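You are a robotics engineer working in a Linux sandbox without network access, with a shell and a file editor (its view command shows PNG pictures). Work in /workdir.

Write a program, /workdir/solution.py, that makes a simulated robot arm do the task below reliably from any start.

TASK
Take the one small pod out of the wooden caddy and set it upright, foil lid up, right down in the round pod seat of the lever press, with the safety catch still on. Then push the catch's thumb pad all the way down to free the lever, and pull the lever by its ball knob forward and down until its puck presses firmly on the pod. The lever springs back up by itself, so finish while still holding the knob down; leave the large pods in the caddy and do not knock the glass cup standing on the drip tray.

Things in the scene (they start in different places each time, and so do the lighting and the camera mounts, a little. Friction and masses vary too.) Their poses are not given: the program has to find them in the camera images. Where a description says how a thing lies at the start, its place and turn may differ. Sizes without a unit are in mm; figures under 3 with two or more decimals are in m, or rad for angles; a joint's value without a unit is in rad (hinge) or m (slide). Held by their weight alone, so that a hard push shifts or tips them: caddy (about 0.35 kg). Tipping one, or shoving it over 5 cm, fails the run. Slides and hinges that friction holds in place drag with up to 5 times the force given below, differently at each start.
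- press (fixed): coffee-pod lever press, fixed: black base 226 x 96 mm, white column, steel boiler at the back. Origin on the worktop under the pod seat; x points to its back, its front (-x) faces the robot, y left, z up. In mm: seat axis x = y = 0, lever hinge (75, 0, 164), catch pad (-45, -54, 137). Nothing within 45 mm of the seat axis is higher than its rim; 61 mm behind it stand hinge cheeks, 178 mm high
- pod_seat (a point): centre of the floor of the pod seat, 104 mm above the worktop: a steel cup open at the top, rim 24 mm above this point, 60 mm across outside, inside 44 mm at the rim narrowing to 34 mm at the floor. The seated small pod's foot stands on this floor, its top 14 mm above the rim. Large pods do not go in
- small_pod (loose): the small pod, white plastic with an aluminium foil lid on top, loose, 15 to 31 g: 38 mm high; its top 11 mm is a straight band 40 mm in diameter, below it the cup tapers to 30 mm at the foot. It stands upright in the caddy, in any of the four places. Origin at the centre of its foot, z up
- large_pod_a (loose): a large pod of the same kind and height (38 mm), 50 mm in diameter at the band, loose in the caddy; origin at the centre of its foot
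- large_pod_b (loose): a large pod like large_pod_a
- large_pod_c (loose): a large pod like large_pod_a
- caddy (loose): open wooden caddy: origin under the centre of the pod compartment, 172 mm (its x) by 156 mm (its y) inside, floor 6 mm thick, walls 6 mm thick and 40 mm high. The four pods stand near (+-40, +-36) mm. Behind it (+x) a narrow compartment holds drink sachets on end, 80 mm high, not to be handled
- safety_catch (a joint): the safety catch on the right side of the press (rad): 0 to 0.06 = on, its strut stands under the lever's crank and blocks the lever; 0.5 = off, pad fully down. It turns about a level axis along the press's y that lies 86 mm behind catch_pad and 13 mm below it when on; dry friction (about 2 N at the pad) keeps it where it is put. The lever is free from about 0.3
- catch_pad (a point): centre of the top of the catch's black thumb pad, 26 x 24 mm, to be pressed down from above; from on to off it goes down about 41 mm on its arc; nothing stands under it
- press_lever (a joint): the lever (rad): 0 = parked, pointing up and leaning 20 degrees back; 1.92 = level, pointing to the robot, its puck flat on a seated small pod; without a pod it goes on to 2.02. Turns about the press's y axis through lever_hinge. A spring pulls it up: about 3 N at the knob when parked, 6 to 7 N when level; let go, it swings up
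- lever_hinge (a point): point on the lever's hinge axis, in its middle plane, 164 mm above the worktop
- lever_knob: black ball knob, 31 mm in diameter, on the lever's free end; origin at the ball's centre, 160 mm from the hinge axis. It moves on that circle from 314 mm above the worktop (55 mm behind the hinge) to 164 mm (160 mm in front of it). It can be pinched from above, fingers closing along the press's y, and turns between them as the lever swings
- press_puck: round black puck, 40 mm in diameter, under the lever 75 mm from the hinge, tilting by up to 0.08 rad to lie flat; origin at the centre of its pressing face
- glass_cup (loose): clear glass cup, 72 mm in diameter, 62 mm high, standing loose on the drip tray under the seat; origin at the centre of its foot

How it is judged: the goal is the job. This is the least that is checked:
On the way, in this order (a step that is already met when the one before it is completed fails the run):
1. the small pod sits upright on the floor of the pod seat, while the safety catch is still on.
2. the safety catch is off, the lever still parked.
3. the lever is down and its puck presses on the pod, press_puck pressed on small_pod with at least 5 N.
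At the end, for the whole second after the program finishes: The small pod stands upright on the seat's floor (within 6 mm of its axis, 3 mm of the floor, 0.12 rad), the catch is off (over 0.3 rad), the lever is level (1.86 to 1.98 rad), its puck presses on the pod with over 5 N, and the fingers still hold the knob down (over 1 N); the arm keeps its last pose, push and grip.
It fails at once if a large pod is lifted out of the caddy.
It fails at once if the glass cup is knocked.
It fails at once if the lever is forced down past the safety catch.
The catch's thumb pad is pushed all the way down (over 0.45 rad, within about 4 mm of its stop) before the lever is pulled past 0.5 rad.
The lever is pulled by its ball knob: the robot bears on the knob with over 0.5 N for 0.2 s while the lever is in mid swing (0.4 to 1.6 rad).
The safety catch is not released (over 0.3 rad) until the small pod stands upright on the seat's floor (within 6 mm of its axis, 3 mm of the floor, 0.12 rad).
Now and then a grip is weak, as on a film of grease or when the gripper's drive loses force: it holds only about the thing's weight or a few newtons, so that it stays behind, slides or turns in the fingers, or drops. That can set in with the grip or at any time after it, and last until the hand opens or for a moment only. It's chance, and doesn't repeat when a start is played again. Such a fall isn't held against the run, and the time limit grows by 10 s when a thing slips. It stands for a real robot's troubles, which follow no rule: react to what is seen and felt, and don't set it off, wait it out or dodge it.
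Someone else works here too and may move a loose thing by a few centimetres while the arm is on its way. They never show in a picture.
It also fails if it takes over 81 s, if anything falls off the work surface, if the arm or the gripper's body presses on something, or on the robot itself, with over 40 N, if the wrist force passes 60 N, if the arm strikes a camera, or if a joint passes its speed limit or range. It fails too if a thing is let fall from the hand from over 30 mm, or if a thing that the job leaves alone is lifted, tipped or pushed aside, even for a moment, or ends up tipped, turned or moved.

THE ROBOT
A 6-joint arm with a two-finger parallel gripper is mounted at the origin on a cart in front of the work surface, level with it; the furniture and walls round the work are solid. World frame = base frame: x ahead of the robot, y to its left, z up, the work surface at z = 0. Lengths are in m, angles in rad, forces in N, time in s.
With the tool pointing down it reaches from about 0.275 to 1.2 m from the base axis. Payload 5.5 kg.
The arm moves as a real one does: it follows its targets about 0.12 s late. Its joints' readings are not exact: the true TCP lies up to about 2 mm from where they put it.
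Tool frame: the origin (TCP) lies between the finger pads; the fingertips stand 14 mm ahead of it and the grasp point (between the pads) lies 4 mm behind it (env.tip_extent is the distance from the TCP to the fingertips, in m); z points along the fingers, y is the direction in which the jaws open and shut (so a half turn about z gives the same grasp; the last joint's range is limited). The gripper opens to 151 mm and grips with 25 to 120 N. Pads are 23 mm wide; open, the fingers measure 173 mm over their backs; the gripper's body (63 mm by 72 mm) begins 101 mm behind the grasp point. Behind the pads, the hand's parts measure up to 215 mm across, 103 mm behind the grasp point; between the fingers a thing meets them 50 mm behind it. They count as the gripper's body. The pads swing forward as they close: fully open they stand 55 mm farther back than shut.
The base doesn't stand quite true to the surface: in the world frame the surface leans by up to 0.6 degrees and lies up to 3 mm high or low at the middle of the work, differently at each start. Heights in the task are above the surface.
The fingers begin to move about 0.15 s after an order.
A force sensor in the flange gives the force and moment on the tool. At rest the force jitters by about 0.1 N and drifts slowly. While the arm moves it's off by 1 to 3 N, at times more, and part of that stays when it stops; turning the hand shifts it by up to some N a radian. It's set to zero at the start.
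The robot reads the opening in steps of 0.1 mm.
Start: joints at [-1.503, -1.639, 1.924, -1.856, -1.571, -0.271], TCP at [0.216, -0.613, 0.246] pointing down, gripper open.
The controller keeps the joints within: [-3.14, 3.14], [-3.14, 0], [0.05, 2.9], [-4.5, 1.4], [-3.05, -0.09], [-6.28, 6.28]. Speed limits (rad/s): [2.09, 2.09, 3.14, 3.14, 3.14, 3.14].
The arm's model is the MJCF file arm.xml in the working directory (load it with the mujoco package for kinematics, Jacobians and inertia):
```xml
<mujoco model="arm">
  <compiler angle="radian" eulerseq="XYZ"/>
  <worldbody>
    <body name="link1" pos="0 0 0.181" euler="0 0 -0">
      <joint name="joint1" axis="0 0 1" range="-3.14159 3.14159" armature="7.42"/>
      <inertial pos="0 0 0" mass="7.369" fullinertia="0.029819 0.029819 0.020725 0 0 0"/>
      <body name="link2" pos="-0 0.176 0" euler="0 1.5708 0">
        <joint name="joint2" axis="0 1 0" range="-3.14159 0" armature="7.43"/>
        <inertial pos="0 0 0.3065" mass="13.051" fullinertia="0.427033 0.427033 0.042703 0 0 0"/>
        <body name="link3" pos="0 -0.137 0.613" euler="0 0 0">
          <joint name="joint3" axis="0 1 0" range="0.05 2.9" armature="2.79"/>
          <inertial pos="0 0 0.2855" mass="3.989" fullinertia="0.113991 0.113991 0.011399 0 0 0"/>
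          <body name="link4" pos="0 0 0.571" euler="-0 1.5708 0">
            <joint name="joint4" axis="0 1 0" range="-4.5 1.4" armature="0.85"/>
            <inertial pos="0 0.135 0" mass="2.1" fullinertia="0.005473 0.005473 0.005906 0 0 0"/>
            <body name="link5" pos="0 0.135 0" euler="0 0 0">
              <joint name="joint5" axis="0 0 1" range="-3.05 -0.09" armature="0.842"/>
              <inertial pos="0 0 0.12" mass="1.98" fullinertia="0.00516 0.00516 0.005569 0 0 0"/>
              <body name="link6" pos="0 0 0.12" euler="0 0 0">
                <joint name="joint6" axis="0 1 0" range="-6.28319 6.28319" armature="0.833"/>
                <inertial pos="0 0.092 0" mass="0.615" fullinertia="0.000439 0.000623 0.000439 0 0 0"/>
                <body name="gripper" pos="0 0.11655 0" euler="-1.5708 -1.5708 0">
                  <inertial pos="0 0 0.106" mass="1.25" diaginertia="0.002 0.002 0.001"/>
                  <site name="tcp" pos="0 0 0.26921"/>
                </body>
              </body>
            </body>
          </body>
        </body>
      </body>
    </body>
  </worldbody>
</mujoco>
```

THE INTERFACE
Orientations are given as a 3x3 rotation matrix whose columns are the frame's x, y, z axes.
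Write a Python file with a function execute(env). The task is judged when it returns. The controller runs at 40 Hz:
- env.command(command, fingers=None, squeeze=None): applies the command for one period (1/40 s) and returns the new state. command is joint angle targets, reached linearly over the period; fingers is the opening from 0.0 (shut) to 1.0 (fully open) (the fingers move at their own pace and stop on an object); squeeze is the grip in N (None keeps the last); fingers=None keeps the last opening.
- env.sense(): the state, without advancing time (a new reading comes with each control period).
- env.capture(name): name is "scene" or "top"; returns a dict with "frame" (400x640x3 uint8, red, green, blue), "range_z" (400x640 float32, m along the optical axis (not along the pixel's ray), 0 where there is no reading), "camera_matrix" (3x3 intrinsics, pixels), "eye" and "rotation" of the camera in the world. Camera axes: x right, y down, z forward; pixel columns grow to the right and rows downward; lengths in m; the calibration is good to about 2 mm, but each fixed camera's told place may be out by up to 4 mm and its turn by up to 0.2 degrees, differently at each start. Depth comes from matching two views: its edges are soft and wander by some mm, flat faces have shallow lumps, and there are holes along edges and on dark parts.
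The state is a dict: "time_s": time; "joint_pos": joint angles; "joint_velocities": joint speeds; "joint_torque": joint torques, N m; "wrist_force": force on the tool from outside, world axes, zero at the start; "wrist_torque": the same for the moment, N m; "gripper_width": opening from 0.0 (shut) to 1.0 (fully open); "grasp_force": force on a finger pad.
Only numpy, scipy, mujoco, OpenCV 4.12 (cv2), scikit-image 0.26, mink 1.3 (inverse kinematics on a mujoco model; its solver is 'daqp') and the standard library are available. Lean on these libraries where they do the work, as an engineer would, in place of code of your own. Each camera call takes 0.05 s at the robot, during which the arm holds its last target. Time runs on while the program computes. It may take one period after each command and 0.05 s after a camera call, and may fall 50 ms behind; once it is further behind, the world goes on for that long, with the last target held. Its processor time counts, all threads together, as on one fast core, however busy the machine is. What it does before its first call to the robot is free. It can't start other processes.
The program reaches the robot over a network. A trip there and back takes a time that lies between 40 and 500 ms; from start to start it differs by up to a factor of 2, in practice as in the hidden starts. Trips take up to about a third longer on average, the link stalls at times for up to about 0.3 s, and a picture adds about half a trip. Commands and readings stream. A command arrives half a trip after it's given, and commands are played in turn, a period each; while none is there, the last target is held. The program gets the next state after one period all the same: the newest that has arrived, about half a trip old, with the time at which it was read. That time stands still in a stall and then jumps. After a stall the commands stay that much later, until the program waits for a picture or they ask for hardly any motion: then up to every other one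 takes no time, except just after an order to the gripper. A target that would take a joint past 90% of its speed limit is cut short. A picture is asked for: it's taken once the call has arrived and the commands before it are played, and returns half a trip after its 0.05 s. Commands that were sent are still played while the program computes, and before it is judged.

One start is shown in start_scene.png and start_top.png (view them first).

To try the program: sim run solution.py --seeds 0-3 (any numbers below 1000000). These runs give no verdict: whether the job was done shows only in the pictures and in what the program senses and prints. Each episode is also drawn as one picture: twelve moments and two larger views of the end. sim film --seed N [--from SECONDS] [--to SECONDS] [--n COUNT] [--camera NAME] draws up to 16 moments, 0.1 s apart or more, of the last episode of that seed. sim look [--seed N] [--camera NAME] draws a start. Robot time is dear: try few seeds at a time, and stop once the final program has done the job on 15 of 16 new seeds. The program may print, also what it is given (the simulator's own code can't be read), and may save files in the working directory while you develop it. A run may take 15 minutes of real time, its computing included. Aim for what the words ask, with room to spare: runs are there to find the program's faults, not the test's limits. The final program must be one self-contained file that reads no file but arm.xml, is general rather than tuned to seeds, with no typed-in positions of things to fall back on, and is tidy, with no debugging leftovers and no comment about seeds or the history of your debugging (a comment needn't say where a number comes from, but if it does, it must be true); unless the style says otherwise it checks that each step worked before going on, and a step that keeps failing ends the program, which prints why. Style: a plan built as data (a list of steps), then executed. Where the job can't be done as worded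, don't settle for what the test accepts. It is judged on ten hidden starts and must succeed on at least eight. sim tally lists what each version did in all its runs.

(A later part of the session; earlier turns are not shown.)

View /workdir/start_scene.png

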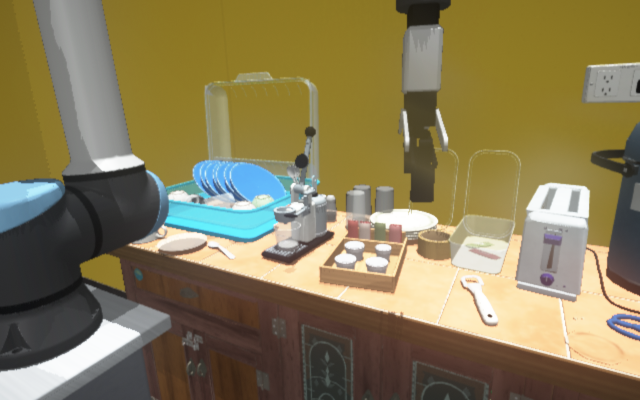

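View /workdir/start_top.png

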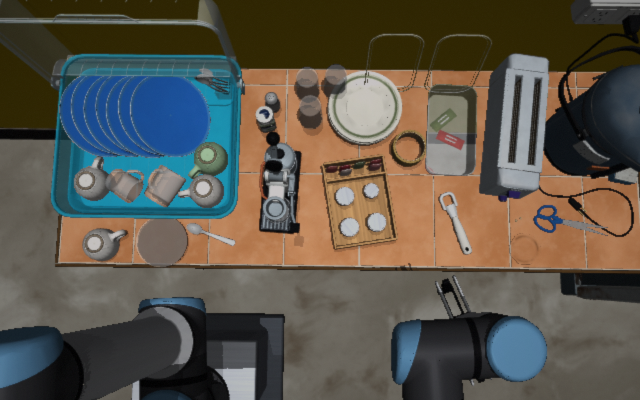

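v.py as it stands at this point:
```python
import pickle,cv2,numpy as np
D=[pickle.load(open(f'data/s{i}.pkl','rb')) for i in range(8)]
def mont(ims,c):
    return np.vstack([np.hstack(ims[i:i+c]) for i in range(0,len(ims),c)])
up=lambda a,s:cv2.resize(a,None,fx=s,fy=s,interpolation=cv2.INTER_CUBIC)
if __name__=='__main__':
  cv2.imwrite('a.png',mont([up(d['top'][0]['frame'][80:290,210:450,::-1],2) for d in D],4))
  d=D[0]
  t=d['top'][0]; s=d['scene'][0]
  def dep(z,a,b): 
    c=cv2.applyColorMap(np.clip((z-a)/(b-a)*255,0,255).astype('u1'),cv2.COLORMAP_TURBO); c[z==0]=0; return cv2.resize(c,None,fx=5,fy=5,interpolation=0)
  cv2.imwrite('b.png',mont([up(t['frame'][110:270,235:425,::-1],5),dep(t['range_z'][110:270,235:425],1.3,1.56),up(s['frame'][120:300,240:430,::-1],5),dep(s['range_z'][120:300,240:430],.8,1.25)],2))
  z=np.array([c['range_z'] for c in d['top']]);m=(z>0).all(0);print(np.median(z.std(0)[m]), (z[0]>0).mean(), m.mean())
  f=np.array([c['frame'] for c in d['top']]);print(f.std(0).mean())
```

```bash
cd /workdir; cat > solution.py <<'E'
"""Seat the small pod in the lever press, release the catch and hold the lever down on the pod.

The job is the list PLAN at the end of the file. Each step checks its own result and raises
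StepFailed if it is wrong; execute() then resumes at the step that the plan names for it.

Depth pictures give rough places, outlines in the colour pictures give exact ones. Both cameras
are first lined up with the arm by showing them the fingertips. Poses are in the worktop frame:
the base frame, tilted and raised so that the worktop is z = 0. Units are m, rad, N and s.
"""
from collections import Counter, namedtuple
from dataclasses import dataclass

import cv2
import mink
import mujoco
import numpy as np
from scipy import ndimage, optimize
from scipy.interpolate import BPoly
from scipy.spatial.transform import Rotation

DT = 1 / 40
UP = np.array([0.0, 0.0, 1.0])

# Hand
FULL_OPENING = 0.151
FINGER_LINK = 0.080
PAD_WIDTH = 0.023
FINGER_THICKNESS = 0.011
TIP_CHAMFER = 0.001
POD_OPENING = 0.054
KNOB_OPENING = 0.060
POD_SQUEEZE = 35.0
KNOB_SQUEEZE = 35.0

# Pods and caddy
POD_HEIGHT = 0.038
POD_RADIUS = 0.020
LARGE_POD_RADIUS = 0.025
POD_GRIP_DEPTH = 0.0115
CADDY_FLOOR = 0.006
CADDY_HALF_INSIDE = np.array([0.086, 0.078])
CADDY_WALL = 0.006
CADDY_HEIGHT = 0.040

# Press, in its own frame
SEAT_FLOOR = 0.104
SEAT_RIM = 0.128
SEAT_INNER_RADIUS = 0.022
SEAT_OUTER_RADIUS = 0.030
CATCH_PAD = np.array([-0.045, -0.054, 0.137])
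CATCH_AXIS = CATCH_PAD + [0.086, 0.0, -0.013]
CATCH_OFF = 0.5
HINGE = np.array([0.075, 0.0, 0.164])
LEVER_LENGTH = 0.160
LEVER_LEVEL = 1.92
PUCK_ARM = 0.075
KNOB_RADIUS = 0.0155
KNOB_GRIP_DEPTH = 0.014
PUCK_FORCE = 18.0

TRAVEL_HEIGHT = 0.20


class StepFailed(Exception):
    """A step did not have the result that it should have."""


def require(condition, complaint):
    if not condition:
        raise StepFailed(complaint)


# ---------------------------------------------------------------- geometry

@dataclass
class Frame:
    origin: np.ndarray
    axes: np.ndarray

    def outer(self, points):
        return np.asarray(points) @ self.axes.T + self.origin

    def inner(self, points):
        return (np.asarray(points) - self.origin) @ self.axes


def turn(axis, angle):
    return Rotation.from_euler(axis, angle).as_matrix()


def unit(vectors):
    return vectors / np.linalg.norm(vectors, axis=-1, keepdims=True)


def at_height(point, z):
    return np.array([point[0], point[1], z])


def pointing_down(yaw):
    return turn("z", yaw) @ np.diag([1.0, -1.0, -1.0])


def ring(centre, radius, count=48):
    angles = np.linspace(0, 2 * np.pi, count, endpoint=False)
    return np.asarray(centre) + radius * np.c_[np.cos(angles), np.sin(angles), np.zeros(count)]


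def rectangle(half_sides, z, count=60):
    corners = np.array([[1, 1], [-1, 1], [-1, -1], [1, -1]]) * half_sides
    xy = np.linspace(corners, np.roll(corners, -1, axis=0), count, endpoint=False).reshape(-1, 2)
    return np.c_[xy, np.full(len(xy), z)]


def square_grid(reach, step):
    ticks = np.arange(-reach, reach + step / 2, step)
    return np.stack(np.meshgrid(ticks, ticks), axis=-1).reshape(-1, 2)


def tip_setback(opening):
    """How much farther back the fingertips stand at this opening than when shut."""
    return FINGER_LINK - np.sqrt(FINGER_LINK ** 2 - (opening / 2) ** 2)


def lever_direction(angle):
    """From the hinge towards the knob, in the press's frame."""
    rise = LEVER_LEVEL - angle
    return np.array([-np.cos(rise), 0.0, np.sin(rise)])


def knob_centre(angle):
    return HINGE + LEVER_LENGTH * lever_direction(angle)


def smooth_ramp(duration):
    """Minimum-jerk progress from 0 to 1, one value per control period."""
    u = np.linspace(0, 1, int(np.ceil(duration / DT)) + 1)[1:]
    return u ** 3 * (10 - 15 * u + 6 * u ** 2)


# ---------------------------------------------------------------- arm

class Arm:
    """Cartesian control of the point where the fingertips meet when shut."""

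    def __init__(self, env):
        self.env = env
        model = mujoco.MjModel.from_xml_path("arm.xml")
        self.ordered = mink.Configuration(model)
        self.sensed = mink.Configuration(model)
        self.task = mink.FrameTask("tcp", "site", position_cost=1.0, orientation_cost=0.5)
        self.limits = [mink.ConfigurationLimit(model)]
        self.worktop = Frame(np.zeros(3), np.eye(3))
        self.state = env.sense()
        self.fresh = True
        self.force_zero = np.zeros(3)
        self.ordered.update(self.state["joint_pos"])
        self.use_frame(self.worktop)

    def use_frame(self, worktop):
        self.worktop = worktop
        pose = self._tip_pose(self.ordered)
        self.pos, self.rot = pose.origin, pose.axes

    def _tip_pose(self, configuration):
        tcp = configuration.get_transform_frame_to_world("tcp", "site")
        rot = tcp.rotation().as_matrix()
        tip = tcp.translation() + self.env.tip_extent * rot[:, 2]
        return Frame(self.worktop.inner(tip), self.worktop.axes.T @ rot)

    @property
    def measured(self):
        self.sensed.update(self.state["joint_pos"])
        return self._tip_pose(self.sensed)

    @property
    def opening(self):
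        return self.state["gripper_width"] * FULL_OPENING

    @property
    def force(self):
        return (self.state["wrist_force"] - self.force_zero) @ self.worktop.axes

    def tick(self, fingers=None, squeeze=None):
        before = self.state["time_s"]
        self.state = self.env.command(self.ordered.q, fingers, squeeze)
        self.fresh = self.state["time_s"] > before

    def aim(self, pos, rot=None):
        """Order a nearby pose for one period."""
        self.pos = np.array(pos)
        self.rot = self.rot if rot is None else rot
        tcp = self.worktop.outer(self.pos - self.env.tip_extent * self.rot[:, 2])
        attitude = mink.SO3.from_matrix(self.worktop.axes @ self.rot)
        self.task.set_target(mink.SE3.from_rotation_and_translation(attitude, tcp))
        for _ in range(2):
            change = mink.solve_ik(self.ordered, [self.task], 1.0, "daqp", damping=1e-7,
                                   limits=self.limits)
            self.ordered.integrate_inplace(change, 1.0)
        self.tick()

    def feel(self, pos):
        """Like aim(), but does not go on blind while the link is stalled."""
        self.aim(pos)
        while not self.fresh:
            self.tick()

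    def wait(self, duration):
        """Hold still over this long a run of new readings; returns their mean force."""
        forces = []
        while len(forces) * DT < duration:
            self.tick()
            if self.fresh:
                forces.append(self.force)
        return np.mean(forces, axis=0)

    def settle(self):
        for _ in range(30):
            self.wait(DT)
            if np.abs(self.state["joint_pos"] - self.ordered.q).max() < 4e-4:
                break

    def zero_force(self):
        self.settle()
        self.force_zero = self.force_zero + self.worktop.axes @ self.wait(0.15)

    def move(self, *points, rot=None, speed=0.25, stop=None):
        """Go to the last point, rounding off the others. Returns False if stop() cut it short."""
        corners = np.array([self.pos, *points])
        curve = BPoly(corners[:, None, :], [0, 1])
        start = self.rot
        spin = Rotation.from_matrix((start if rot is None else rot) @ start.T).as_rotvec()
        length = np.linalg.norm(np.diff(corners, axis=0), axis=1).sum()
        angle = np.linalg.norm(spin)
        duration = max(length / speed, 2 * np.sqrt(length), angle / 0.9, 0.8 * np.sqrt(angle), DT)
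        for s in smooth_ramp(duration):
            self.aim(curve(s), Rotation.from_rotvec(s * spin).as_matrix() @ start)
            if stop is not None and stop():
                return False
        return True

    def travel(self, goal, rot, height=TRAVEL_HEIGHT):
        """Go up to a safe height, across, and down to the goal."""
        if self.pos[2] < height:
            self.move(at_height(self.pos, height))
        self.move(at_height(goal, max(height, goal[2])), rot=rot)
        self.move(goal)

    def order_fingers(self, opening, squeeze=None):
        self.tick(opening / FULL_OPENING, squeeze)

    def set_fingers(self, opening):
        self.order_fingers(opening)
        deadline = self.state["time_s"] + 2.5
        while abs(self.opening - opening) > 0.001:
            require(self.state["time_s"] < deadline, "the fingers are blocked")
            self.tick()

    def grip(self, squeeze):
        """Close until the fingers stand still."""
        self.order_fingers(0.0, squeeze)
        self.wait(0.45)
        for _ in range(15):
            before = self.opening
            self.wait(0.1)
            if abs(self.opening - before) < 3e-4 and (self.state["grasp_force"] > 0 or before < 0.002):
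                break

    def holds(self, radius):
        return abs(self.opening - 2 * radius) < 0.004


def give_way(force, dead_band):
    """The small shift per period that relieves a force."""
    size = np.linalg.norm(force)
    if size <= dead_band:
        return np.zeros(3)
    return force / size * min(0.0002 * (size - dead_band), 0.004) * DT


# ---------------------------------------------------------------- pictures

class View:
    """The mean of some pictures from one camera, placed in the worktop frame."""

    def __init__(self, shots, worktop, pixel_shift):
        self.rgb = np.mean([shot["frame"] for shot in shots], axis=0, dtype=np.float32)
        self.grey = cv2.cvtColor(self.rgb, cv2.COLOR_RGB2GRAY)
        depths = np.array([shot["range_z"] for shot in shots])
        readings = (depths > 0).sum(axis=0)
        self.depth = np.where(readings > 0, depths.sum(axis=0) / np.maximum(readings, 1), np.nan)
        self.matrix = np.array(shots[0]["camera_matrix"], dtype=float)
        self.matrix[:2, 2] += pixel_shift
        self.camera = Frame(worktop.inner(shots[0]["eye"]), worktop.axes.T @ shots[0]["rotation"])
        self.eye = self.camera.origin

    def project(self, points):
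        image = self.camera.inner(points) @ self.matrix.T
        return image[..., :2] / image[..., 2:]

    def rays(self, pixels):
        to_ray = self.camera.axes @ np.linalg.inv(self.matrix)
        return np.asarray(pixels) @ to_ray[:, :2].T + to_ray[:, 2]

    def on_level(self, pixels, z):
        rays = self.rays(pixels)
        return self.eye + rays * (z - self.eye[2]) / rays[..., 2:]

    def cloud(self):
        rows, columns = np.indices(self.depth.shape)
        return self.eye + self.rays(np.dstack([columns, rows])) * self.depth[..., None]

    def levelled_cloud(self):
        """The cloud with its depth scaled so that the worktop comes out at z = 0."""
        cloud = self.cloud()
        level = commonest_level(cloud[..., 2])
        return self.eye + (cloud - self.eye) * self.eye[2] / (self.eye[2] - level)

    def saturation(self):
        return cv2.cvtColor(self.rgb, cv2.COLOR_RGB2HSV)[..., 1]


def commonest_level(heights):
    heights = heights[np.abs(heights) < 0.03]
    require(heights.size > 2000, "the worktop is not in view")
    return np.median(heights[np.abs(heights - np.median(heights)) < 0.008])


def sample(image, pixels):
    return ndimage.map_coordinates(image, [pixels[..., 1], pixels[..., 0]], order=1, mode="nearest")


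def blobs(mask, smallest, largest):
    """The pixels (column, row) of each connected patch whose area is within the bounds."""
    _, labels, stats, _ = cv2.connectedComponentsWithStats(mask.astype(np.uint8), connectivity=4)
    return [np.argwhere(labels[y:y + h, x:x + w] == label)[:, ::-1] + [x, y]
            for label, (x, y, w, h, area) in enumerate(stats) if label and smallest <= area <= largest]


def fit_outline(image, pixels, normals, reach):
    """Shift an outline to where the image brightens most along its normals: (shift, contrast)."""
    def rise(shifts, span):
        places = pixels + shifts[:, None]
        return sample(image, places + span * normals) - sample(image, places - span * normals)

    best = np.zeros(2)
    for extent, step, span in ((reach, 0.5, 1.0), (0.6, 0.05, 0.7)):
        shifts = best + square_grid(extent, step)
        best = shifts[np.argmax(np.arcsinh(rise(shifts, span) / 30).mean(axis=1))]
    return best, np.median(rise(best[None], 1.2))


def fit_worktop(cloud, near):
    """The worktop's frame, from the bare surface round a point."""
    points = cloud[::2, ::2].reshape(-1, 3)
    points = points[np.linalg.norm(points[:, :2] - near[:2], axis=1) < 0.6]
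    terms = np.c_[points[:, :2], np.ones(len(points))]
    plane = np.array([0.0, 0.0, commonest_level(points[:, 2])])
    for band in (0.010, 0.007, 0.005, 0.005, 0.005):
        bare = np.abs(terms @ plane - points[:, 2]) < band
        plane = np.linalg.lstsq(terms[bare], points[bare, 2], rcond=None)[0]
    return Frame(plane[2] * UP, Rotation.from_rotvec([plane[1], -plane[0], 0]).as_matrix())


def fingertip_shift(view, hand):
    """Where the shut fingertips show, in pixels from where they should: (shift, contrast)."""
    half = PAD_WIDTH / 2
    profile = [(half - TIP_CHAMFER, 0.0), (half, -TIP_CHAMFER), (half, -0.08)]
    block = [[side * x, y, z] for x, z in profile for side in (-1, 1)
             for y in (-FINGER_THICKNESS, FINGER_THICKNESS)]
    hull = cv2.convexHull(view.project(hand.outer(block)).astype(np.float32))[:, 0]
    pixels, normals = [], []
    for start, end in zip(hull, np.roll(hull, -1, axis=0)):
        along = unit(end - start)
        for distance in np.arange(1.0, np.linalg.norm(end - start) - 1.0, 0.5):
            pixels.append(start + distance * along)
            normals.append([along[1], -along[0]])
    pixels, normals = np.array(pixels), np.array(normals)
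    tip, root = view.project(hand.outer([[0, 0, 0], [0, 0, -0.016]]))
    front = (pixels - root) @ (tip - root) > 0
    return fit_outline(view.grey, pixels[front], normals[front], reach=5.5)


def rough_press(view):
    """The press's frame, from the heights round every knob-sized patch at the knob's height."""
    cloud = view.levelled_cloud()
    heights = cloud[..., 2]
    parked = knob_centre(0.0)
    model = np.vstack([ring(SEAT_RIM * UP, 0.024, 16), ring(SEAT_FLOOR * UP, 0.008, 6),
                       ring(CATCH_PAD, 0.005, 6), ring(HINGE + 0.011 * UP, 0.004, 4),
                       ring([-0.052, 0.01, 0.018], 0.004, 4)])
    best_error, best = 0.018, None
    for patch in blobs(np.abs(heights - parked[2] - 0.005) < 0.025, 15, 400):
        knob = np.median(cloud[patch[:, 1], patch[:, 0]], axis=0)
        frames = [Frame(at_height(knob - axes @ parked, 0.0), axes)
                  for axes in Rotation.from_rotvec(np.outer(np.arange(0, 6.28, 0.02), UP)).as_matrix()]
        seen = sample(heights, view.project(np.array([frame.outer(model) for frame in frames])))
        errors = np.nan_to_num(np.minimum(np.abs(seen - model[:, 2]), 0.04), nan=0.02).mean(axis=1)
        if errors.min() < best_error:
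            best_error, best = errors.min(), frames[errors.argmin()]
    require(best is not None, "the press is not in view")
    return best


def knob_pixel(view, guess):
    spokes = ring(np.zeros(3), 1.0)[:, :2]
    radius = KNOB_RADIUS * view.matrix[0, 0] / view.camera.inner(guess)[2]
    centre = view.project(guess)
    shift, contrast = fit_outline(view.grey, centre + radius * spokes, spokes, reach=8)
    require(contrast > 15, "the knob does not stand out")
    return centre + shift


def seat_centre(view, guess):
    """The centre of the seat's rim, which shows as a bright ring."""
    centre = view.project(guess)
    inner, outer = (view.project(ring(guess, r)) for r in (SEAT_INNER_RADIUS, SEAT_OUTER_RADIUS))
    normals = np.vstack([unit(inner - centre), unit(centre - outer)])
    shift, contrast = fit_outline(view.grey, np.vstack([inner, outer]), normals, reach=6)
    require(contrast > 10, "the seat's rim does not stand out")
    return view.on_level(centre + shift, guess[2])


Lid = namedtuple("Lid", "centre radius")


def find_lids(view, cloud):
    """Pale round patches of a pod's size and height."""
    heights = cloud[..., 2]
    pale = (view.saturation() < 0.25) & (view.grey > 60) & ~(heights > 0.065)
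    pale = ndimage.binary_opening(pale, iterations=2)
    lids = []
    for patch in blobs(pale, 100, 450):
        top = np.median(np.nan_to_num(heights[patch[:, 1], patch[:, 0]]))
        points = view.on_level(patch, CADDY_FLOOR + POD_HEIGHT)
        minor, major = 2 * np.sqrt(np.linalg.eigvalsh(np.cov(points[:, :2].T)))
        if top < 0.028 or major > 1.2 * minor:
            continue
        size = (minor + major) / 2
        radius = min((POD_RADIUS, LARGE_POD_RADIUS), key=lambda r: abs(r - size))
        centre = patch.mean(axis=0)
        outline = view.project(ring(points.mean(axis=0), radius))
        shift, _ = fit_outline(view.rgb[..., 2], outline, unit(centre - outline), reach=1)
        lids.append(Lid(view.on_level(centre + shift, CADDY_FLOOR + POD_HEIGHT), radius))
    return lids


def find_caddy(view, cloud, near):
    """The frame of the pod compartment (up to a half turn), from the ridges of its walls."""
    heights = np.clip(np.nan_to_num(cloud[..., 2], nan=0.02), 0.0, CADDY_HEIGHT)
    ridges = ndimage.gaussian_filter(heights, 1.0) - ndimage.gaussian_filter(heights, 3.0)
    walls = rectangle(CADDY_HALF_INSIDE + CADDY_WALL / 2, 0.8 * CADDY_HEIGHT, 20)

    def misfit(xy, yaw):
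        points = walls @ turn("z", yaw).T + np.c_[xy, np.zeros(len(xy))][:, None]
        return -sample(ridges, view.project(points)).mean(axis=1)

    places = near[:2] + square_grid(0.036, 0.006)
    yaws = np.arange(-np.pi / 2, np.pi / 2, 0.07)
    costs = np.array([misfit(places, yaw) for yaw in yaws])
    row, column = np.unravel_index(costs.argmin(), costs.shape)
    start = np.r_[places[column], yaws[row]]
    simplex = start + np.vstack([np.zeros(3), np.diag([0.003, 0.003, 0.03])])
    fit = optimize.minimize(lambda p: misfit(p[None, :2], p[2])[0], start, method="Nelder-Mead",
                            options={"initial_simplex": simplex, "xatol": 2e-4})
    require(fit.fun < -0.003, "the caddy's walls are not in view")
    return Frame(at_height(fit.x, 0.0), turn("z", fit.x[2]))


def hull_mask(view, points):
    mask = np.zeros(view.grey.shape, np.uint8)
    cv2.fillConvexPoly(mask, cv2.convexHull(np.round(view.project(points)).astype(np.int32)), 1)
    return mask > 0


def pods_moved(before, after, lids, hand):
    """Whether the pods' pale shapes differ between two side views, where the hand hides nothing."""
    watched = np.zeros(before.grey.shape, bool)
    for lid in lids:
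        watched |= hull_mask(before, np.vstack([ring(lid.centre + dz * UP, lid.radius + 0.01)
                                                for dz in (0.003, -0.02)]))
    reach = POD_OPENING / 2 + FINGER_THICKNESS
    outline = np.vstack([rectangle([0.018, reach + 0.006], 0.0, 1),
                         rectangle([0.03, reach + 0.03], -0.06, 1), rectangle([0.05, 0.06], -0.3, 1)])
    watched &= ~hull_mask(after, hand.outer(outline))
    old, new = before.saturation(), after.saturation()
    changed = (np.minimum(old, new) < 0.12) & (np.abs(old - new) > 0.18) & watched
    return ndimage.binary_opening(changed, np.ones((2, 2))).sum() > 15


# ---------------------------------------------------------------- grasp choice

def hand_clearance(hand, opening, obstacles):
    """Least distance from the obstacles to the fingers, whose tips are at the frame's origin."""
    x, y, z = hand.inner(obstacles).T
    half_width = np.interp(-z, [0.028, 0.052, 0.16], [PAD_WIDTH / 2, 0.023, 0.032])
    back = opening / 2 + np.interp(-z, [0.026, 0.056], [FINGER_THICKNESS, 0.034])
    gaps = np.array([np.abs(x) - half_width, np.abs(y) - back, z])
    distances = np.linalg.norm(np.maximum(gaps, 0), axis=0) + np.minimum(gaps.max(axis=0), 0)
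    return distances.min(initial=1.0)


def obstacles_round(place, cloud, caddy, large_lids):
    """Points on the caddy's walls, on the large pods and on whatever else stands near a place."""
    points = cloud.reshape(-1, 3)
    distance = np.linalg.norm(points[:, :2] - place[:2], axis=1)
    points = points[(distance < 0.12) & (points[:, 2] > 0.055)]
    walls = [caddy.outer(rectangle(CADDY_HALF_INSIDE + d, CADDY_HEIGHT)) for d in (0, CADDY_WALL)]
    return np.vstack([points, *walls, *(ring(*lid) for lid in large_lids)])


# ---------------------------------------------------------------- steps

class Job:
    """The arm, the cameras and what has been found out so far."""

    def __init__(self, env):
        self.env = env
        self.arm = Arm(env)
        self.pixel_shift = {"top": np.zeros(2), "scene": np.zeros(2)}
        self.lookout = None
        self.press = None
        self.lids = None
        self.side_view = None
        self.grasp = None

    def view(self, camera, count=1):
        shots = [self.env.capture(camera) for _ in range(count)]
        return View(shots, self.arm.worktop, self.pixel_shift[camera])

    def clear_the_view(self):
        self.arm.travel(self.lookout, self.square_to_press)
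        self.arm.settle()

    @property
    def square_to_press(self):
        """Pointing down, the jaws along the press's y."""
        return self.press.axes @ pointing_down(0.0)


def survey(job):
    """Find the worktop's plane and the press's rough place."""
    top = job.view("top", 3)
    press = rough_press(top)
    job.arm.use_frame(fit_worktop(top.levelled_cloud(), press.origin))
    job.press = press
    job.lookout = at_height(top.eye - [0.07, 0.11, 0.0], TRAVEL_HEIGHT)


def align_cameras(job):
    """Show the shut fingertips beside the press, and shift each picture to agree with the arm."""
    arm = job.arm
    leaning = turn("x", 0.8) @ pointing_down(-np.pi / 2)
    shifts = {camera: [] for camera in job.pixel_shift}
    arm.order_fingers(0.0)
    for offset in ([0.0, -0.24, 0.17], [0.03, -0.18, 0.19], [-0.01, -0.13, 0.21]):
        arm.move(job.press.origin + offset, rot=leaning)
        arm.set_fingers(0.0)
        arm.settle()
        for camera, found in shifts.items():
            shift, contrast = fingertip_shift(job.view(camera), arm.measured)
            if contrast > 15:
                found.append(shift)
    for camera, found in shifts.items():
        agreeing = [s for s in found if np.linalg.norm(s - np.median(found, axis=0)) < 0.9]
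        require(len(agreeing) >= 2, f"the {camera} camera does not show the fingertips clearly")
        job.pixel_shift[camera] = job.pixel_shift[camera] + np.mean(agreeing, axis=0)


def locate_press(job):
    """Fix the press by its seat and knob; the knob, seen from two sides, gives the true height."""
    arm = job.arm
    job.clear_the_view()
    views = top, side = job.view("top"), job.view("scene")
    parked = knob_centre(0.0)
    rays = [unit(view.rays(knob_pixel(view, job.press.outer(parked)))) for view in views]
    ranges = np.linalg.lstsq(np.c_[rays[0], -rays[1]], side.eye - top.eye, rcond=None)[0]
    knob = top.eye + ranges[0] * rays[0]
    miss = np.linalg.norm(side.eye + ranges[1] * rays[1] - knob)
    require(miss < 0.005, "the cameras disagree about the knob")
    rise = knob[2] - parked[2]
    seat = seat_centre(top, job.press.outer((SEAT_RIM + rise) * UP))
    dx, dy, _ = knob - seat
    require(abs(np.hypot(dx, dy) - parked[0]) < 0.004, "seat and knob do not fit the press's shape")
    arm.use_frame(Frame(arm.worktop.outer(rise * UP), arm.worktop.axes))
    job.press = Frame(at_height(seat, 0.0), turn("z", np.arctan2(dy, dx)))
    return f"seat at {seat[:2].round(4)}, turned {np.arctan2(dy, dx):.3f} rad"


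def find_pod(job):
    """Find the small pod and the turn of the hand that leaves the most room round the fingers."""
    job.arm.order_fingers(POD_OPENING)
    job.clear_the_view()
    job.side_view = job.view("scene")
    top = job.view("top", 2)
    cloud = top.levelled_cloud()
    lids = find_lids(top, cloud)
    large = [lid for lid in lids if lid.radius == LARGE_POD_RADIUS]
    require(len(large) >= 2, "the large pods are not in view")
    caddy = find_caddy(top, cloud, np.mean([lid.centre for lid in large], axis=0))
    small = [lid for lid in lids if lid.radius == POD_RADIUS]
    require(small, "no upright small pod is in view")
    pod = min(small, key=lambda lid: np.linalg.norm(lid.centre - caddy.origin))
    obstacles = obstacles_round(pod.centre, cloud, caddy, large)
    tips = pod.centre - POD_GRIP_DEPTH * UP
    yaws = np.arange(-np.pi / 2, np.pi / 2, 0.06)
    room = np.array([hand_clearance(Frame(tips, pointing_down(yaw)), POD_OPENING, obstacles)
                     for yaw in yaws])
    best = np.argmax(np.minimum(room, 0.012) - 0.001 * np.abs(yaws))
    require(room[best] > 0.001, "there is no room for the fingers beside the pod")
    job.grasp = Frame(tips - tip_setback(2 * POD_RADIUS) * UP, pointing_down(yaws[best]))
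    job.lids = [pod, *large]
    return f"at {pod.centre.round(4)}, {1000 * room[best]:.1f} mm of room"


def grasp_pod(job):
    arm, grasp = job.arm, job.grasp
    hover = grasp.outer([0, 0, -0.03])
    arm.move(at_height(hover, TRAVEL_HEIGHT), at_height(hover, TRAVEL_HEIGHT), hover, rot=grasp.axes)
    arm.zero_force()
    require(not pods_moved(job.side_view, job.view("scene"), job.lids, arm.measured),
            "the pods have been moved")
    if not arm.move(grasp.origin, speed=0.03, stop=lambda: np.linalg.norm(arm.force) > 6):
        arm.move(hover)
        raise StepFailed("the fingers met something on the way down")
    arm.grip(POD_SQUEEZE)
    width = f"the fingers closed to {1000 * arm.opening:.1f} mm"
    if not arm.holds(POD_RADIUS):
        arm.set_fingers(POD_OPENING)
        raise StepFailed(width)
    return width


def carry_pod(job):
    arm = job.arm
    above = job.press.outer(0.18 * UP)

    def lost():
        return not arm.holds(POD_RADIUS)

    corner = at_height(arm.pos, TRAVEL_HEIGHT)
    arm.move(at_height(arm.pos, 0.09), stop=lost)
    require(not lost(), "the pod stayed behind")
    arm.move(corner, corner, above, rot=job.square_to_press)
    require(not lost(), "the pod slipped out of the fingers")


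def seat_pod(job):
    """Lower the pod until the seat's floor bears it, giving way to the seat's wall, and let go."""
    arm = job.arm
    seated = SEAT_FLOOR + POD_HEIGHT - POD_GRIP_DEPTH - tip_setback(2 * POD_RADIUS)
    arm.move(job.press.outer((seated + 0.034) * UP))
    arm.zero_force()
    while arm.force[2] < 4 and arm.pos[2] > seated - 0.005 and arm.holds(POD_RADIUS):
        speed = np.interp(arm.pos[2] - seated, [0.002, 0.012], [0.005, 0.025])
        arm.feel(arm.pos - speed * DT * UP + give_way(at_height(arm.force, 0.0), 2.0))
    short = arm.measured.origin[2] - seated
    arm.move(at_height(arm.pos, seated + short))
    arm.set_fingers(POD_OPENING)
    return f"touched down {1000 * short:+.1f} mm from the expected height"


def confirm_seated(job):
    job.clear_the_view()
    top = job.view("top", 2)
    lid = job.press.outer((SEAT_FLOOR + POD_HEIGHT) * UP)
    points = np.vstack([ring(lid, radius) for radius in (0.004, 0.008, 0.012)])
    error = np.nanmedian(sample(top.levelled_cloud()[..., 2], top.project(points))) - lid[2]
    report = f"the seat's content tops out {1000 * error:+.1f} mm from a seated pod's lid"
    require(abs(error) < 0.007, report)
    return report


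def release_catch(job):
    """Push the thumb pad along its arc with the shut fingers until its stop is felt."""
    arm = job.arm

    def push_point(angle):
        # The pad tips forward as it sinks, so the fingertips' rear edge is kept near its centre.
        pad = CATCH_AXIS + turn("y", -angle) @ (CATCH_PAD - CATCH_AXIS)
        return job.press.outer(pad - [0.010, 0.002, 0.0])

    arm.order_fingers(0.0)
    above = push_point(0.0) + 0.008 * UP
    arm.travel(above, job.square_to_press)
    arm.set_fingers(0.0)
    arm.zero_force()
    angle, drag = -0.09, [0.0]
    while angle < CATCH_OFF + 0.07 and arm.force[2] < (25 if angle < 0.4 else np.median(drag) + 8):
        angle += DT * np.interp(angle, [-0.05, 0.05, 0.12, 0.38, 0.46], [0.2, 0.2, 0.35, 0.35, 0.06])
        arm.feel(push_point(angle))
        if 0.2 < angle < 0.42:
            drag.append(arm.force[2])
    push = arm.force[2]
    short = arm.measured.origin[2] - push_point(CATCH_OFF)[2]
    arm.move(at_height(above, TRAVEL_HEIGHT))
    report = (f"stopped {1000 * short:+.1f} mm from the expected stop with {push:.1f} N, "
              f"dragged with {np.median(drag):.1f} N")
    require(short < 0.004 and push > np.median(drag) + 4, report)
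    return report


def knob_hold(job, angle):
    """The hand's place when it pinches the knob at this angle of the lever."""
    return job.press.outer(knob_centre(angle)) - (KNOB_GRIP_DEPTH + tip_setback(2 * KNOB_RADIUS)) * UP


def pinch_knob(job):
    arm = job.arm
    hold = knob_hold(job, 0.0)
    arm.order_fingers(KNOB_OPENING)
    arm.travel(hold + 0.04 * UP, job.square_to_press, height=hold[2] + 0.04)
    arm.set_fingers(KNOB_OPENING)
    arm.move(hold, speed=0.06)
    arm.zero_force()
    arm.grip(KNOB_SQUEEZE)
    width = f"the fingers closed to {1000 * arm.opening:.1f} mm"
    require(arm.holds(KNOB_RADIUS), width)
    return width


class LeverPull:
    """Leads the pinched knob round the hinge, giving way to forces across its path."""

    def __init__(self, job):
        self.job, self.arm = job, job.arm
        self.angle = 0.0
        self.offset = np.zeros(3)

    @property
    def resistance(self):
        return self.arm.force @ self.backwards

    @property
    def backwards(self):
        return self.job.press.axes @ lever_direction(self.angle - np.pi / 2)

    def lead_to(self, angle):
        self.offset += give_way(self.arm.force - self.resistance * self.backwards, 4.0)
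        self.angle = angle
        self.arm.feel(knob_hold(self.job, angle) + self.offset)
        require(self.arm.holds(KNOB_RADIUS), "the knob slipped out of the fingers")
        require(np.linalg.norm(self.arm.force) < 35, "the lever is blocked")

    def swing(self):
        for s in smooth_ramp(3.5):
            self.lead_to(s * (LEVER_LEVEL - 0.04))

    def press(self):
        """Build up the puck's force on top of the spring's; returns the puck's force."""
        self.arm.wait(0.2)
        spring = self.arm.wait(0.15) @ self.backwards
        wanted = spring + PUCK_FORCE * PUCK_ARM / LEVER_LENGTH
        steady = 0
        for _ in range(int(6 / DT)):
            lack = wanted - self.resistance
            steady = steady + 1 if -5 < lack < 1.5 else 0
            if steady * DT > 0.3:
                require(abs(self.angle - LEVER_LEVEL) < 0.06, "the lever did not stop level")
                return (self.resistance - spring) * LEVER_LENGTH / PUCK_ARM
            self.lead_to(self.angle + DT * np.clip(0.003 * lack, -0.03, 0.03))
            require(self.angle < LEVER_LEVEL + 0.06, "the puck met no pod")
        raise StepFailed("the puck's force did not become steady")

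    def let_up(self):
        """Go back along the arc, which frees the lever wherever it has caught in the hand."""
        start = self.angle
        end = 0.0 if self.arm.holds(KNOB_RADIUS) else min(start, 0.45)
        for s in smooth_ramp(0.4 + start - end):
            self.arm.aim(knob_hold(self.job, start + s * (end - start)) + (1 - s) * self.offset)
        self.arm.set_fingers(KNOB_OPENING)


def pull_lever(job):
    pull = LeverPull(job)
    try:
        pull.swing()
        force = pull.press()
    except StepFailed:
        pull.let_up()
        raise
    return f"at {pull.angle:.3f} rad, the puck presses with about {force:.0f} N"


# ---------------------------------------------------------------- plan

Step = namedtuple("Step", "name action resume_at tries")

PLAN = [
    Step("survey", survey, resume_at="survey", tries=3),
    Step("align cameras", align_cameras, resume_at="align cameras", tries=2),
    Step("locate press", locate_press, resume_at="align cameras", tries=2),
    Step("find pod", find_pod, resume_at="find pod", tries=3),
    Step("grasp pod", grasp_pod, resume_at="find pod", tries=4),
    Step("carry pod", carry_pod, resume_at="find pod", tries=3),
    Step("seat pod", seat_pod, resume_at="find pod", tries=3),
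    Step("confirm seated", confirm_seated, resume_at="find pod", tries=3),
    Step("release catch", release_catch, resume_at="release catch", tries=3),
    Step("pinch knob", pinch_knob, resume_at="pinch knob", tries=3),
    Step("pull lever", pull_lever, resume_at="pinch knob", tries=3),
]


def execute(env):
    job = Job(env)
    names = [step.name for step in PLAN]
    failures = Counter()
    index = 0
    while index < len(PLAN):
        step = PLAN[index]
        try:
            outcome = step.action(job) or "done"
            index += 1
        except StepFailed as failure:
            outcome = f"FAILED, {failure}"
            failures[step.name] += 1
            index = names.index(step.resume_at)
        print(f"{env.sense()['time_s']:5.1f} s  {step.name}: {outcome}")
        if failures[step.name] >= step.tries:
            print(f"Giving up: '{step.name}' failed {step.tries} times.")
            return
E
cat > tail.py <<'E'

import pickle
_ex=execute
class Rec:
    def __init__(s,env): s.e=env; s.tip_extent=env.tip_extent; s.log=[]; s.shots=[]; s.step=''; s.job=None
    def sense(s): return s.e.sense()
    def capture(s,n):
        c=s.e.capture(n); s.shots.append((s.step,n,c)); return c
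    def command(s,q,f=None,sq=None):
        st=s.e.command(q,f,sq); a=s.job.arm; a.state,old=st,a.state
        s.log.append((s.step,st['time_s'],*a.pos,*a.measured.origin,*a.force,a.opening,st['grasp_force'])); a.state=old; return st
def _spy(name,fmt=lambda r:r):
    f=globals()[name]
    def g(*a,**k):
        r=f(*a,**k); print('     ',name,fmt(r)); return r
    globals()[name]=g
_spy('fingertip_shift',lambda r:(r[0].round(2),round(float(r[1]))))
def execute(env):
    r=Rec(env)
    def wrap(st):
        def f(job): r.job=job; r.step=st.name; return st.action(job)
        return st._replace(action=f)
    old=PLAN[:]; PLAN[:]=[wrap(s) for s in PLAN]
    try: _ex(r)
    finally:
        PLAN[:]=old
        n='data/r_%d.pkl'%(abs(r.shots[0][2]['eye'][0]*1e7)%1e6); j=r.job
        print(n,j.arm.worktop.origin.round(4),j.arm.worktop.axes[:,2].round(4))
        pickle.dump(dict(log=r.log,shots=r.shots,ps=j.pixel_shift,wt=(j.arm.worktop.origin,j.arm.worktop.axes),press=(j.press.origin,j.press.axes)),open(n,'wb'))
E
cat > off.py <<'E'
from v import *
from solution import *
import time
I=Frame(np.zeros(3),np.eye(3)); ims=[]
for d in D:
    t0=time.time(); top=View(d['top'][:3],I,0); p=rough_press(top); w=fit_worktop(top.levelled_cloud(),p.origin); t1=time.time()
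    w2=fit_worktop(View(d['scene'],I,0).cloud(),p.origin)
    top=View(d['top'][:2],w,0); k=top.on_level(knob_pixel(top,p.outer(knob_centre(0))),knob_centre(0)[2]); s=seat_centre(top,p.outer(SEAT_RIM*UP))
    cl=top.levelled_cloud(); L=find_lids(top,cl); c=find_caddy(top,cl,np.mean([l.centre for l in L if l.radius>.022],0))
    print(w.axes[:2,2].round(4),w2.axes[:2,2].round(4),(s-p.origin).round(4),np.hypot(*(k-s)[:2]).round(4),[(l.radius,(c.inner(l.centre)[:2]*1e3).round().tolist()) for l in L],round(t1-t0,2),round(time.time()-t1,2))
    im=up(d['top'][0]['frame'][120:275,225:425,::-1],4).copy()
    for q in top.project(np.vstack([ring(k,.0155),ring(s,.022),ring(s,.03),*[ring(*l) for l in L],c.outer(rectangle(CADDY_HALF_INSIDE,.04))])):
        x,y=((q-[225,120]+.5)*4).astype(int); im[y:y+1,x:x+2]=(0,0,255)
    ims.append(im)
cv2.imwrite('a.png',mont(ims[1:5],2))
E
python off.py
```

View /workdir/a.png

```text
[-0.0007 -0.0054] [ 0.0016 -0.0103] [-1.00e-04 -0.00e+00  1.28e-01] 0.1302 [(0.025, [41.0, -36.0]), (0.02, [41.0, 35.0]), (0.025, [-38.0, -38.0]), (0.025, [-41.0, 35.0])] 0.08 0.11
[ 0.0085 -0.0012] [ 0.0041 -0.0042] [-0.001   0.0003  0.128 ] 0.1291 [(0.025, [41.0, 36.0]), (0.025, [37.0, -37.0]), (0.025, [-38.0, 35.0]), (0.02, [-41.0, -34.0]), (0.02, [-280.0, 634.0])] 0.05 0.1
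[-0.0035 -0.0084] [-0.0062 -0.0126] [0.004  0.0035 0.128 ] 0.1298 [(0.025, [42.0, -35.0]), (0.025, [39.0, 38.0]), (0.025, [-39.0, -36.0]), (0.02, [-40.0, 36.0])] 0.03 0.09
[-0.0088  0.0001] [-0.0141 -0.0025] [0.0036 0.0038 0.128 ] 0.1298 [(0.02, [42.0, 37.0]), (0.025, [38.0, -35.0]), (0.025, [-41.0, 39.0]), (0.025, [-40.0, -35.0])] 0.04 0.09
[0.0058 0.0013] [0.0046 0.    ] [-0.0014 -0.0002  0.128 ] 0.1304 [(0.02, [40.0, 36.0]), (0.025, [42.0, -34.0]), (0.025, [-38.0, 38.0]), (0.025, [-39.0, -35.0])] 0.04 0.1
[ 0.0012 -0.0085] [-0.0031 -0.0105] [0.003  0.0002 0.128 ] 0.129 [(0.025, [38.0, 38.0]), (0.02, [39.0, -35.0]), (0.025, [-40.0, 33.0]), (0.025, [-39.0, -36.0]), (0.02, [-250.0, 595.0])] 0.04 0.09
[ 0.005  -0.0003] [ 0.0041 -0.0035] [0.0014 0.0008 0.128 ] 0.1305 [(0.025, [41.0, 35.0]), (0.025, [36.0, -38.0]), (0.025, [-38.0, 35.0]), (0.02, [-43.0, -33.0])] 0.04 0.09
[-0.0089 -0.0102] [-0.0065 -0.0113] [ 0.0052 -0.0016  0.128 ] 0.1299 [(0.025, [41.0, -36.0]), (0.02, [37.0, 35.0]), (0.025, [-41.0, 34.0]), (0.025, [-42.0, -36.0])] 0.05 0.09
```

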